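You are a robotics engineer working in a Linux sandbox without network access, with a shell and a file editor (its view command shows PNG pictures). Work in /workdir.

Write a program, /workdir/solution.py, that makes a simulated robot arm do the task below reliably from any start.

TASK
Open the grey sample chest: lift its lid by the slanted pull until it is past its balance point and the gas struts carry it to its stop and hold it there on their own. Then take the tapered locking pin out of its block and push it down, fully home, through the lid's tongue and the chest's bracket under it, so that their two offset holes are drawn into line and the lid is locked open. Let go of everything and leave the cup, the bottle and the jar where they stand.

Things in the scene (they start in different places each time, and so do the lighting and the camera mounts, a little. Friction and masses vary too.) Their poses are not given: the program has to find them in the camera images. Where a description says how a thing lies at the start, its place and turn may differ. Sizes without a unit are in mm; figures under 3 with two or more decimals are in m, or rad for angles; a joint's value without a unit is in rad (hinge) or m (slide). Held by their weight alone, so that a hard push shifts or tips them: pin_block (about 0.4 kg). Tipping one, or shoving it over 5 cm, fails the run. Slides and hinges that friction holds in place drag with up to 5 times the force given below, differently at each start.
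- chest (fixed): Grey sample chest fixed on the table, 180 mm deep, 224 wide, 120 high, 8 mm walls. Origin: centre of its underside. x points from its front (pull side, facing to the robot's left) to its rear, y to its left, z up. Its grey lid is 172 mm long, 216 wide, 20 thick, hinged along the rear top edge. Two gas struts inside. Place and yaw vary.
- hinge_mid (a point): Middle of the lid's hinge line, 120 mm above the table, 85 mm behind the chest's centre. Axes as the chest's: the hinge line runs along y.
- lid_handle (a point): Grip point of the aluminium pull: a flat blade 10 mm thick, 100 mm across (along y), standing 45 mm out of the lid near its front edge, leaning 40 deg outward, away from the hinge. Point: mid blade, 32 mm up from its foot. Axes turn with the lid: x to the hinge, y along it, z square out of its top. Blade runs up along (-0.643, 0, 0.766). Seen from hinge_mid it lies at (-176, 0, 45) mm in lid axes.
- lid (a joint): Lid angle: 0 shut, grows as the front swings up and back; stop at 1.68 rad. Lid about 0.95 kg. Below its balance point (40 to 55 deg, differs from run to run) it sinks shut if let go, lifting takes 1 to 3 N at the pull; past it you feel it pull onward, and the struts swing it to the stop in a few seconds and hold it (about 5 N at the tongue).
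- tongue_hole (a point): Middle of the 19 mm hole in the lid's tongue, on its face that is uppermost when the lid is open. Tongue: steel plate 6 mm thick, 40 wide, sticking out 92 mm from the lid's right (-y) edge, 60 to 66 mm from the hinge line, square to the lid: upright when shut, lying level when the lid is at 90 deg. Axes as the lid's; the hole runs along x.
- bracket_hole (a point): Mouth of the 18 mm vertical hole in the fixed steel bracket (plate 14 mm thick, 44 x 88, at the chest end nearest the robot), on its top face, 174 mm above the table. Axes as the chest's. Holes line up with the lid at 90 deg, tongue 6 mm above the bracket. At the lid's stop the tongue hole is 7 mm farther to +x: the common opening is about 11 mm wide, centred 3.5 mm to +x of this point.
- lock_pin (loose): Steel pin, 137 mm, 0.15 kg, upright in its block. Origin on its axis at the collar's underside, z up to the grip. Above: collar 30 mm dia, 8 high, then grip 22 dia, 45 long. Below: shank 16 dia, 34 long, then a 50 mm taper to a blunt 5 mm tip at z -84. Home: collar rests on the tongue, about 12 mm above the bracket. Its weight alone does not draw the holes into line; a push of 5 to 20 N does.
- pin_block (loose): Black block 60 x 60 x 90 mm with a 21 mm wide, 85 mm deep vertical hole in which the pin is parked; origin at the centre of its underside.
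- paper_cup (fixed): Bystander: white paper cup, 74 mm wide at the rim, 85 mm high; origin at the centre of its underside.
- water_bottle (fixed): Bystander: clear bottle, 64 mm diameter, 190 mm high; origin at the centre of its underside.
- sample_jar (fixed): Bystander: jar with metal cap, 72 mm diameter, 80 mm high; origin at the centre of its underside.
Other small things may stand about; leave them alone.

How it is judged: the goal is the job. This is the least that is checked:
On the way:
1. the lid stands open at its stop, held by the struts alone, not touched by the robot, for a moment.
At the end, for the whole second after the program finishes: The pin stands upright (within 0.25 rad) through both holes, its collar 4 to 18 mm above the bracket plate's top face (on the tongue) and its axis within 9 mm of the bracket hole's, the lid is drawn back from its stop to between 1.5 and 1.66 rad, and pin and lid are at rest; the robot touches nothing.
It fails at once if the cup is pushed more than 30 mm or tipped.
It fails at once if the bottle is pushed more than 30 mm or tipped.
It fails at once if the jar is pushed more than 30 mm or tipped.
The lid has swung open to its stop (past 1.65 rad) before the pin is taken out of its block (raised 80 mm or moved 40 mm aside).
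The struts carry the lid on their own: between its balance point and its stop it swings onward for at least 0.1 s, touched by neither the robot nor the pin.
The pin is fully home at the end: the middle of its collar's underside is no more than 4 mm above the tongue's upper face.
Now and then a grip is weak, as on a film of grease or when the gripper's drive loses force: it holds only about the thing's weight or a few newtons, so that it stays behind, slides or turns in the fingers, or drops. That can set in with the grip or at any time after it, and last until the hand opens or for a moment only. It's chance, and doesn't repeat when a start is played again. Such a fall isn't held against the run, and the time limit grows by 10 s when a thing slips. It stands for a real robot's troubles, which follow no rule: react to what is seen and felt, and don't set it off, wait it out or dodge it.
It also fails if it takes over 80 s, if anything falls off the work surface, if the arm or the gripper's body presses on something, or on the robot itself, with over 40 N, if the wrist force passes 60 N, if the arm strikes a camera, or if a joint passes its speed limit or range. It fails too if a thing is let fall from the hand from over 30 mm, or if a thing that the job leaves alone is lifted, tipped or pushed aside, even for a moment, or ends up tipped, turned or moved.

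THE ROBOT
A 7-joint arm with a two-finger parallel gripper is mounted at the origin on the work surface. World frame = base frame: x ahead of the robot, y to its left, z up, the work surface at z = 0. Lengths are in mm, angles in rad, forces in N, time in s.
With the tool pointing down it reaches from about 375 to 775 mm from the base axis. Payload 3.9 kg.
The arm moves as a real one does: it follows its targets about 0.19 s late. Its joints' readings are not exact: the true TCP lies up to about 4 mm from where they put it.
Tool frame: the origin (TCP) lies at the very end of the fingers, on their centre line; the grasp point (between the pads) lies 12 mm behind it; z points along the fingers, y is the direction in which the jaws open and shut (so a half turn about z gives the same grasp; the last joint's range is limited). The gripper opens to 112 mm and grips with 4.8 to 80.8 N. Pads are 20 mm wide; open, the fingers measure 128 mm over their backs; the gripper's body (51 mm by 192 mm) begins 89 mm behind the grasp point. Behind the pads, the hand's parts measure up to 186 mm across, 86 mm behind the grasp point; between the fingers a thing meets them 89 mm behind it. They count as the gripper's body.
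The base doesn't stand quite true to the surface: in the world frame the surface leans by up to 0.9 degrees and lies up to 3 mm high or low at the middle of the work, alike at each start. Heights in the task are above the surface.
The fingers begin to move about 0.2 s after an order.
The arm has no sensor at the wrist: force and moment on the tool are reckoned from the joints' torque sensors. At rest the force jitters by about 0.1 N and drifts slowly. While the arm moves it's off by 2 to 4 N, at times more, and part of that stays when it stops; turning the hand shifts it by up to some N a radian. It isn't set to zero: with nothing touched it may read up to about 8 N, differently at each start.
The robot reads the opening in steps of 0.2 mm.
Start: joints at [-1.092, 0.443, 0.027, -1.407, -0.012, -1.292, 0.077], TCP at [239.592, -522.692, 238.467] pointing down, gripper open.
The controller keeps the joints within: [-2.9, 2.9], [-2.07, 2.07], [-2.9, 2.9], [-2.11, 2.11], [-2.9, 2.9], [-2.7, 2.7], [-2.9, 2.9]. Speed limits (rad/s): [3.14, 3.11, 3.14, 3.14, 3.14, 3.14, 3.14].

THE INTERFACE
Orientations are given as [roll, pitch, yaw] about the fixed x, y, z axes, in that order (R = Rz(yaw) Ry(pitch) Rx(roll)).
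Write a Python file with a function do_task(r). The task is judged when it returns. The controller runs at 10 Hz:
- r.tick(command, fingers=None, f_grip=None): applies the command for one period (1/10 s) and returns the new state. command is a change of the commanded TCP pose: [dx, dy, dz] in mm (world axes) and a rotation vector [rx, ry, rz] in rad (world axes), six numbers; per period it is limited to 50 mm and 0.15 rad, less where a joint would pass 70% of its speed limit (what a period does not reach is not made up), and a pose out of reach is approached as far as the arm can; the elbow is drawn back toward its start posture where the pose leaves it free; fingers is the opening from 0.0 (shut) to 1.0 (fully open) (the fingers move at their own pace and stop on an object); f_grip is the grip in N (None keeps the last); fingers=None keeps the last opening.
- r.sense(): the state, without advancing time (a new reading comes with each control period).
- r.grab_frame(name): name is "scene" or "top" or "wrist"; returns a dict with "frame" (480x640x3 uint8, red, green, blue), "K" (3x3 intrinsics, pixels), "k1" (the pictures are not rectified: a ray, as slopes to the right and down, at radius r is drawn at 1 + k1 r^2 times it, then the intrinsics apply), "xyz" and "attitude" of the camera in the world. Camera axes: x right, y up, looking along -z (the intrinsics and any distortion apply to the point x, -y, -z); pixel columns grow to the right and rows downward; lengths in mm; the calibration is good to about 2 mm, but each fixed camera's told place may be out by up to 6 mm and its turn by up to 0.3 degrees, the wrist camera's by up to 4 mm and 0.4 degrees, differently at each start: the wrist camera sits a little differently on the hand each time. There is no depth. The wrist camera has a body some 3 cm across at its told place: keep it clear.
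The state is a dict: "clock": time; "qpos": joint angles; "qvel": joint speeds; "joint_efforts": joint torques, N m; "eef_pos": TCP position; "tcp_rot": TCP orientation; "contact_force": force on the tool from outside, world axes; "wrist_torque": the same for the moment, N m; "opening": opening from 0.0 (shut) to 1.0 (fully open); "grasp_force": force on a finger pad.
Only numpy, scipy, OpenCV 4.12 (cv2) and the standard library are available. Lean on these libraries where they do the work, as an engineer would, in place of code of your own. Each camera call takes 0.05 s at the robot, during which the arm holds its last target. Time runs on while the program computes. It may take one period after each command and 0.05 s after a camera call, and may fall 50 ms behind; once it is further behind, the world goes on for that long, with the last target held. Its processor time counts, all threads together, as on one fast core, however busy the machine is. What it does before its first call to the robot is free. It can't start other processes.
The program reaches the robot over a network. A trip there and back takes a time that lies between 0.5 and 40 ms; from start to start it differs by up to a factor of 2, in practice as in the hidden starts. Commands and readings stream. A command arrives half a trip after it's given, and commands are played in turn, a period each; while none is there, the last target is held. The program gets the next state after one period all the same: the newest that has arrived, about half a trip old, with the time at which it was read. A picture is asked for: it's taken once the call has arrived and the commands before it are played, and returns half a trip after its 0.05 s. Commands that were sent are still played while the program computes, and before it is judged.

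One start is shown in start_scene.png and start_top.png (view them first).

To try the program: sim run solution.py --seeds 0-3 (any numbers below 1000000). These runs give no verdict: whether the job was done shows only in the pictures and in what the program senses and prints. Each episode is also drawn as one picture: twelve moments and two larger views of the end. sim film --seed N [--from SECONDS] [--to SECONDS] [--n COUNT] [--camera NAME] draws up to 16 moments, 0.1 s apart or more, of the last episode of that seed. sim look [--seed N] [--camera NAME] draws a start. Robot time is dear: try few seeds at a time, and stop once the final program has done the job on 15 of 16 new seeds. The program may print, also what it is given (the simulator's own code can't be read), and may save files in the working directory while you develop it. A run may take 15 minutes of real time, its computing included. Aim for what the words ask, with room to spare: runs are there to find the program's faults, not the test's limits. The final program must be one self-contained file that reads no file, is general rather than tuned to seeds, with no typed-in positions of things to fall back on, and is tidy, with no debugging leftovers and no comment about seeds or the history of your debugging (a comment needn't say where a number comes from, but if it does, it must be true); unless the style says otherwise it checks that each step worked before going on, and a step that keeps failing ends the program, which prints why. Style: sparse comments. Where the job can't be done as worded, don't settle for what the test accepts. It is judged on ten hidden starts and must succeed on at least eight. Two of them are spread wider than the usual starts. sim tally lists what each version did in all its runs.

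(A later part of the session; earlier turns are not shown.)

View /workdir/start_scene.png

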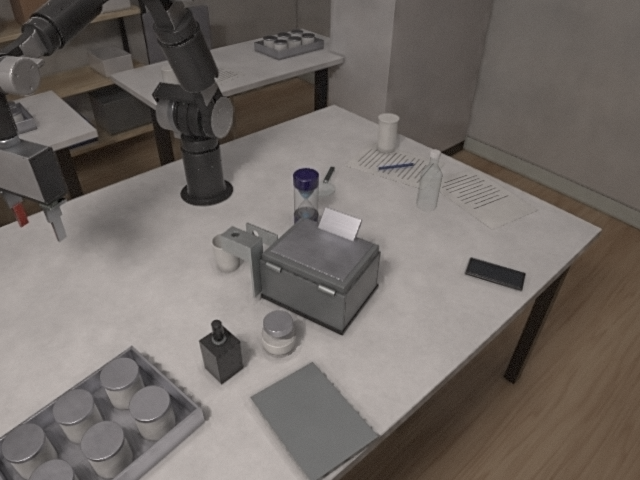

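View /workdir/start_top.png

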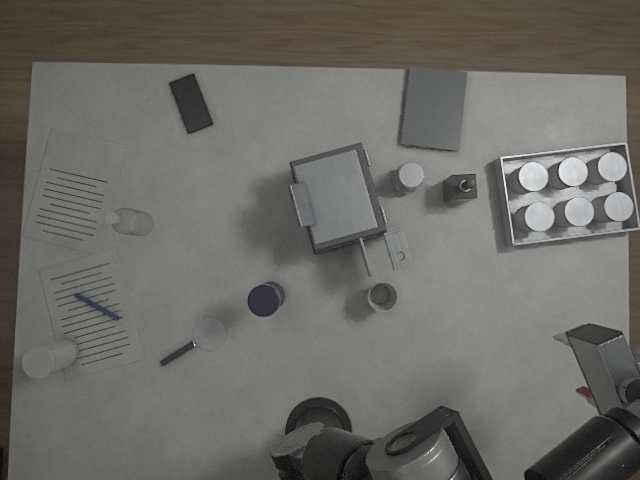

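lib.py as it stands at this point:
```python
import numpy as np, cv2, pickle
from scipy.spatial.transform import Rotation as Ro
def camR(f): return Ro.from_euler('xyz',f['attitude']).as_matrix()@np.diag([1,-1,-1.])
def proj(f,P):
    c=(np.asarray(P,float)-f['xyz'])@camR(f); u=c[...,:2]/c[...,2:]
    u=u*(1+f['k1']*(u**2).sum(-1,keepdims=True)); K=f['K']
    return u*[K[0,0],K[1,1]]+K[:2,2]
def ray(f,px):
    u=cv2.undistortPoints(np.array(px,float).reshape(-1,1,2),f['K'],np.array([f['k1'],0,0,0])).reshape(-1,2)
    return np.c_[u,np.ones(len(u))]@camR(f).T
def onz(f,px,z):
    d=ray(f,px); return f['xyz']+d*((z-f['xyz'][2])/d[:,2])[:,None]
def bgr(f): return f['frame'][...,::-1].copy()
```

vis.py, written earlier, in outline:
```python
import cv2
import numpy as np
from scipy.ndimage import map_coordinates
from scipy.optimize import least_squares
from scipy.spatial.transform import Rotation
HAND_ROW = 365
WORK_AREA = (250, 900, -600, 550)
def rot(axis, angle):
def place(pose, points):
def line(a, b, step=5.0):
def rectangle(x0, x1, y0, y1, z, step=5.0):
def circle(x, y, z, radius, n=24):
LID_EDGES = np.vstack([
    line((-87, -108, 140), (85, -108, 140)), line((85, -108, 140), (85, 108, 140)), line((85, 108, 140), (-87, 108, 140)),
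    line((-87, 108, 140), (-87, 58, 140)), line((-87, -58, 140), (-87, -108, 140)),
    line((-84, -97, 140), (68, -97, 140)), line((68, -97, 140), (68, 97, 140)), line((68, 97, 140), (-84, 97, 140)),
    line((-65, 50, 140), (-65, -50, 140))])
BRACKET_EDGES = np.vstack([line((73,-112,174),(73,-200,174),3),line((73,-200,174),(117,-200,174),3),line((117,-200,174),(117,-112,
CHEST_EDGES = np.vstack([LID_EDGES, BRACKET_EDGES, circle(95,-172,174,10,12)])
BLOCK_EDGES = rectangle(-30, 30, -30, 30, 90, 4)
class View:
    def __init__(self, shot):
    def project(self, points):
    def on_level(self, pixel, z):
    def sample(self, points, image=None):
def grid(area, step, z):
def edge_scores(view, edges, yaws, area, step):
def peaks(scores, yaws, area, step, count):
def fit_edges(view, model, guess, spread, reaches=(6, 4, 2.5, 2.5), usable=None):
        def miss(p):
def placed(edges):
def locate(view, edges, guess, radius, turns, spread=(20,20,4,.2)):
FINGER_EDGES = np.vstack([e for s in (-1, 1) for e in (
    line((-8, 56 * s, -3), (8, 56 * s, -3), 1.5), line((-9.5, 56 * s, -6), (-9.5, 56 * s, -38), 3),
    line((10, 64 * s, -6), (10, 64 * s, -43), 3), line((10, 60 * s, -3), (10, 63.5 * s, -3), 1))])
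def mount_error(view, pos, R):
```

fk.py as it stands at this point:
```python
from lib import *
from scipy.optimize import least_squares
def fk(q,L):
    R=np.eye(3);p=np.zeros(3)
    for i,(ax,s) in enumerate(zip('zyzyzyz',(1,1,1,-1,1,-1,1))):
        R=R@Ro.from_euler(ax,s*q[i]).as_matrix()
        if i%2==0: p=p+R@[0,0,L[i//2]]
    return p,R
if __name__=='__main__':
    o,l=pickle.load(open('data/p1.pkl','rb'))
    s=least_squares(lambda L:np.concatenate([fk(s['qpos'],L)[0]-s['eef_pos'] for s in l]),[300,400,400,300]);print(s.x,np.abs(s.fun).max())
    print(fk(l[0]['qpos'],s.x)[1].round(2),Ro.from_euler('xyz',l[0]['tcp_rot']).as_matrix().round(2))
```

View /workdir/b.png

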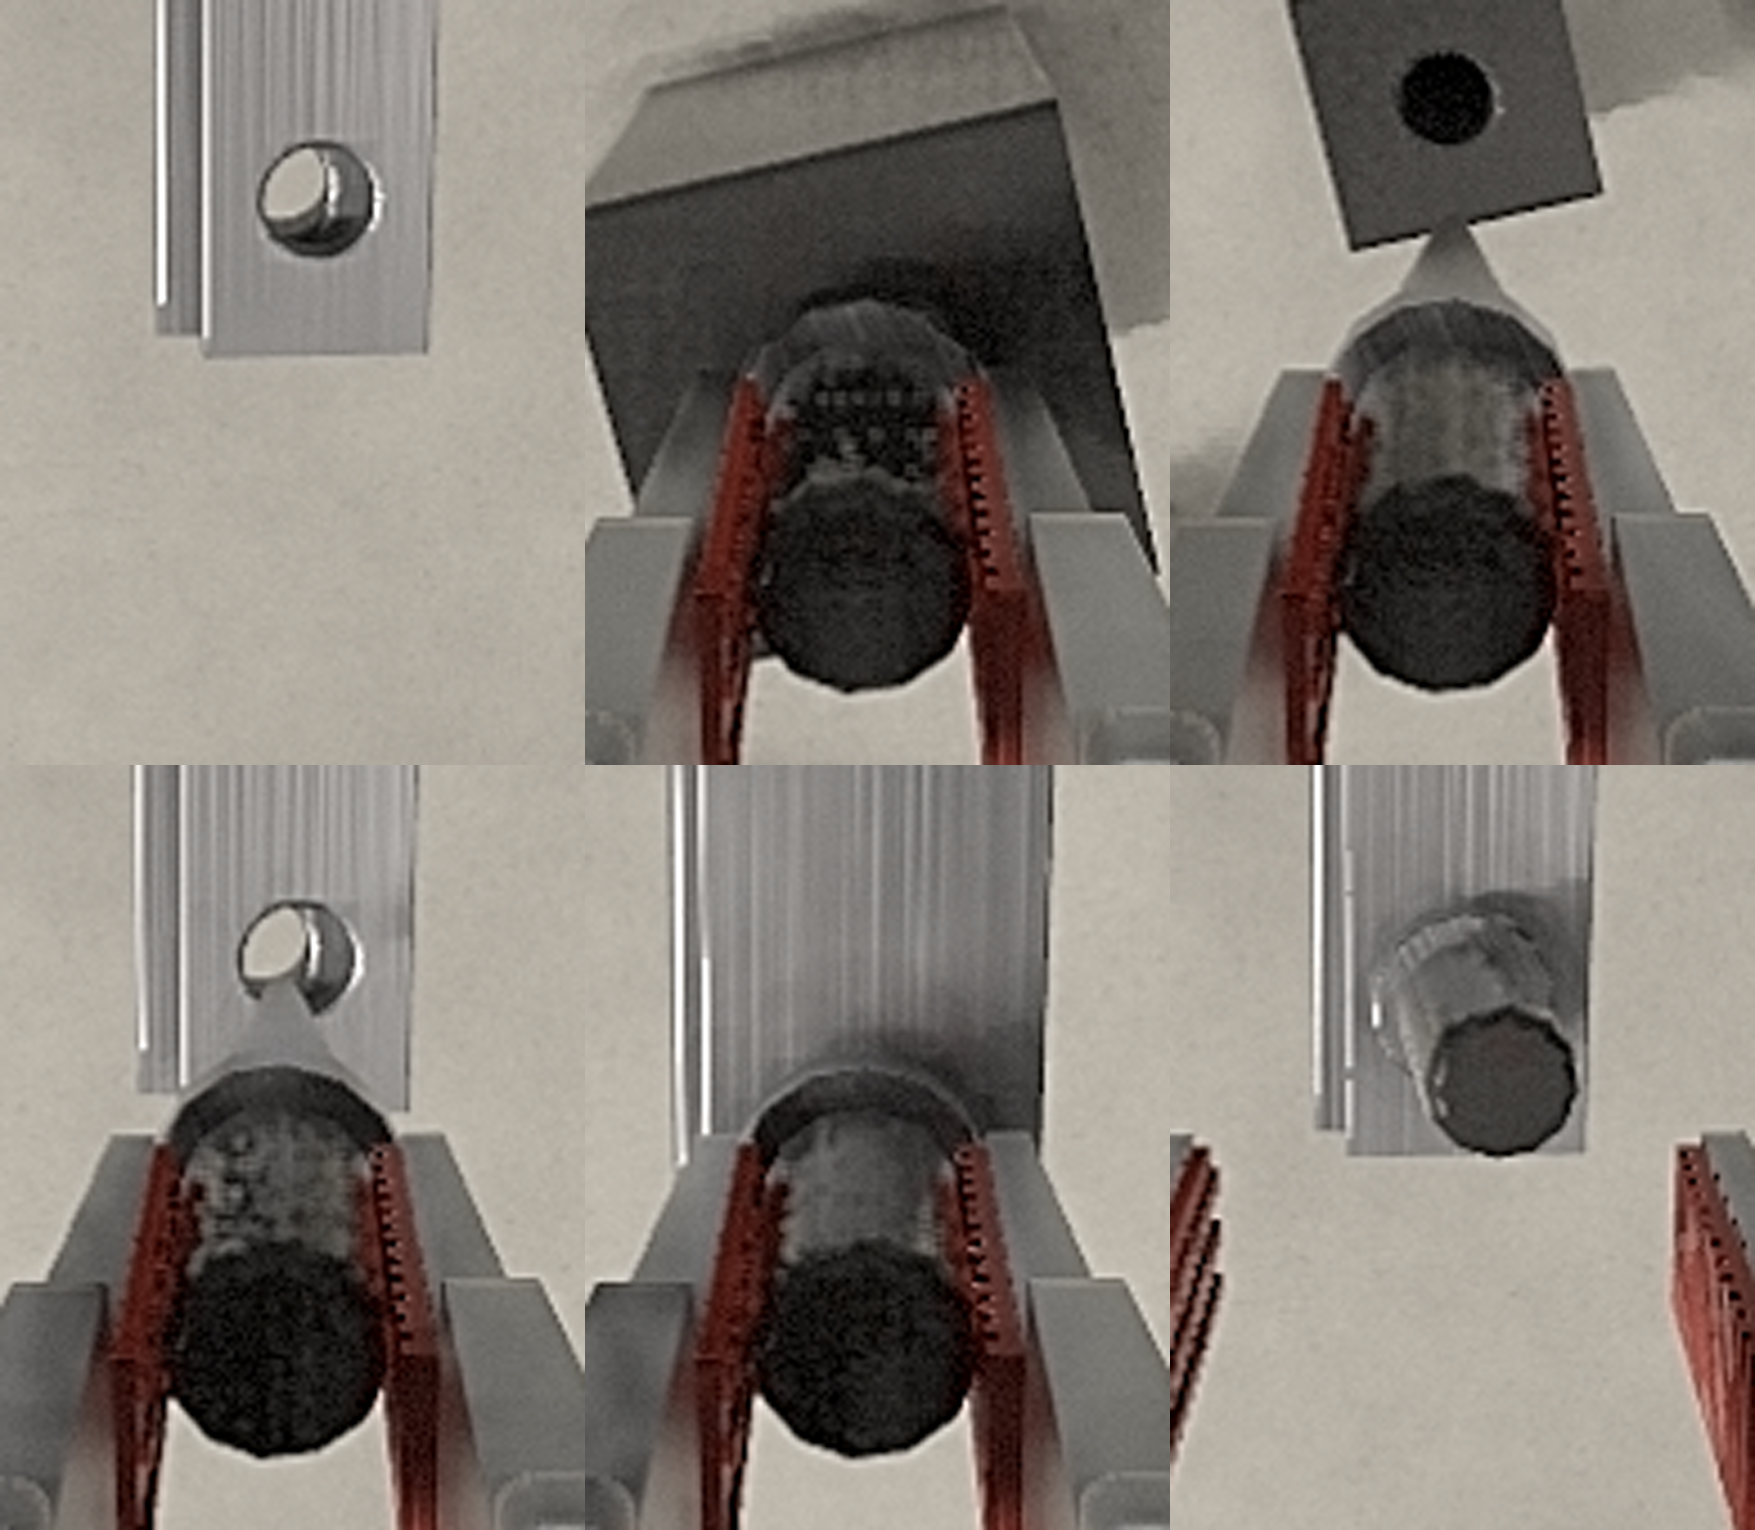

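```bash
cd /workdir; cat > fk.py <<'E'
from lib import *
from scipy.optimize import least_squares
import glob
S=(1,1,1,-1,1,-1,1)
def frames(q,O):
    R=np.eye(3);p=np.zeros(3);out=[]
    for i,(ax,s) in enumerate(zip('zyzyzyz',S)):
        R=R@Ro.from_euler(ax,s*q[i]).as_matrix()
        p=p+R@O[i]; out.append(p)
    return out,R@np.diag([-1,-1,1])
if __name__=='__main__':
    l=pickle.load(open('data/p1.pkl','rb'))[1]+pickle.load(open('data/r_000.pkl','rb'))[1]; l=l[::6]
    print(max(Ro.from_matrix(frames(s['qpos'],np.zeros((7,3)))[1].T@Ro.from_euler('xyz',s['tcp_rot']).as_matrix()).magnitude() for s in l))
    def O(x):
        o=np.zeros((7,3));o[[0,2,4,6]]=x.reshape(4,3);return o
    s=least_squares(lambda x:np.r_[np.concatenate([frames(s['qpos'],O(x))[0][-1]-s['eef_pos'] for s in l]),x*1e-4],np.zeros(12));print(s.x.reshape(4,3).round(1),np.abs(s.fun).max())
E
python3 fk.py
cat >> vis.py <<'E'

PIN_PROFILE = [(53, 11), (8, 11), (8, 15), (0, 15), (0, 8), (-34, 8), (-84, 2.5)]

def pin_outline(eye):
    """Edges of the pin, in its own axes, that are visible from the point eye."""
    side = np.array([-eye[1], eye[0], 0]) / np.hypot(*eye[:2])
    parts = [circle(0, 0, 53, 10.7, 30), circle(0, 0, 8, 14.7, 36), circle(0, 0, 0, 14.7, 36), circle(0,0,-84,2.5,10)]
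    for (z0, r0), (z1, r1) in zip(PIN_PROFILE, PIN_PROFILE[1:]):
        if z0 != z1:
            parts += [line(s * r0 * side + (0, 0, z0), s * r1 * side + (0, 0, z1), 3) for s in (-1, 1)]
    edges = np.vstack(parts)
    rays = eye - edges[:, 0]
    rays /= np.linalg.norm(rays, axis=1, keepdims=True)
    on_ray = edges[:, :1] + np.arange(3, 140, 2)[:, None] * rays[:, None]
    z, r = np.array(PIN_PROFILE[::-1]).T
    inside = np.hypot(on_ray[..., 0], on_ray[..., 1]) < np.interp(on_ray[..., 2], z, r, 0, 0) - 0.6
    return edges[~inside.any(1)]

def support(view, candidates):
    """How well each candidate set of edges agrees with the picture, from -1 to 1."""
    image = cv2.GaussianBlur(np.log(view.grey + 20), (0, 0), 1.0)
    g = cv2.Sobel(image, -1, 1, 0) + 1j * cv2.Sobel(image, -1, 0, 1)
    field = -g * g / (np.abs(g) ** 2 + 0.25 ** 2)
    px = view.project(candidates[..., 0, :])
    along = (view.project(candidates[..., 0, :] + candidates[..., 1, :]) - px) @ [1, 1j]
    col, row = np.clip(np.rint(px), 0, [639, 479]).astype(int).transpose(2, 0, 1)
    return (field[row, col] * np.exp(-2j * np.angle(along))).real.mean(-1)

def moved(edges, pos, R):
    return edges @ R.T + np.array([pos, (0, 0, 0)])

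FLIP = np.diag([1.0, -1, -1])
def pin_in_hand(view, pos, R, guess):
    """guess: collar's place in tool axes and tilt about the jaw axis"""
    def pose(p): return pos + R @ p[:3], R @ rot("y", p[3]) @ FLIP
    def outline(p):
        o, A = pose(p)
        e = pin_outline((view.pos - o) @ A)
        return e[(np.abs(e[:, 0, 1]) < 10) ]
    guess=np.array(guess,float)
    best=(-9,None)
    for tilt in np.arange(-.3,.31,.03):
        e=outline(guess+[0,0,0,tilt])
        o,A=pose(guess+[0,0,0,tilt])
        sh=np.array([(x,0,z) for x in np.arange(-9,9.1,1) for z in np.arange(-8,40,2)])
        c=np.repeat(moved(e,o,A)[None],len(sh),0); c[:,:,0]+=(sh@R.T)[:,None]
        s=support(view,c)
        if s.max()>best[0]: best=(s.max(),guess+[*sh[s.argmax()],tilt])
    e=outline(best[1])
    p,q=fit_edges(view,lambda p:moved(e,*pose(p)),best[1],(4,2,6,.1),(3,2,2))
    return p,q,best,moved(e,*pose(p))
E
cat > t4.py <<'E'
from vis import *
import pickle,time
F,L,M=pickle.load(open('data/r_000.pkl','rb'))
I=[]
for i in (14,15,16,18):
    v=View(F[i]);s=F[i]['state'];R=rot('xyz',s['tcp_rot']);v.pos=v.pos+R@[1.6,-1.1,2.2]
    t=time.process_time();p,q,b,e=pin_in_hand(v,s['eef_pos'],R,[0,0,14,0]);print(p.round(3),q,b,time.process_time()-t)
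    im=cv2.resize(v.rgb[220:370,260:370,::-1],None,fx=4,fy=4,interpolation=cv2.INTER_CUBIC)
    for u in v.project(e[:,0]): cv2.circle(im,(int((u[0]-260+.5)*4),int((u[1]-220+.5)*4)),1,(0,255,0),-1)
    I.append(im)
cv2.imwrite('b.png',np.hstack(I))
E
python3 t4.py
```

View /workdir/b.png

```text
6.82186312584698e-16
[[  0.   76.4 276.6]
 [  0.  -68.7 465.6]
 [  0.  -46.3 386.9]
 [ -0.   -0.  351.4]] 0.04656199990294724
[-1.336  0.297 10.049 -0.116] 0.7555555555555555 (np.float64(0.5606639286097), array([ 0.  ,  0.  ,  8.  , -0.12])) 0.24699209499999997
[-1.8840e+00  1.9600e-01  2.0771e+01 -6.0000e-03] 0.9230769230769231 (np.float64(0.6296642713293112), array([-4.00000000e+00,  0.00000000e+00,  2.60000000e+01, -2.77555756e-16])) 0.24739279800000014
[-9.023  0.058 34.117 -0.289] 0.95 (np.float64(0.6523746840109222), array([-9.  ,  0.  , 36.  , -0.27])) 0.264722586
[-11.355   0.347  22.571  -0.171] 0.8292682926829268 (np.float64(0.6462278369872232), array([-9.  ,  0.  , 16.  , -0.18])) 0.312364866
```

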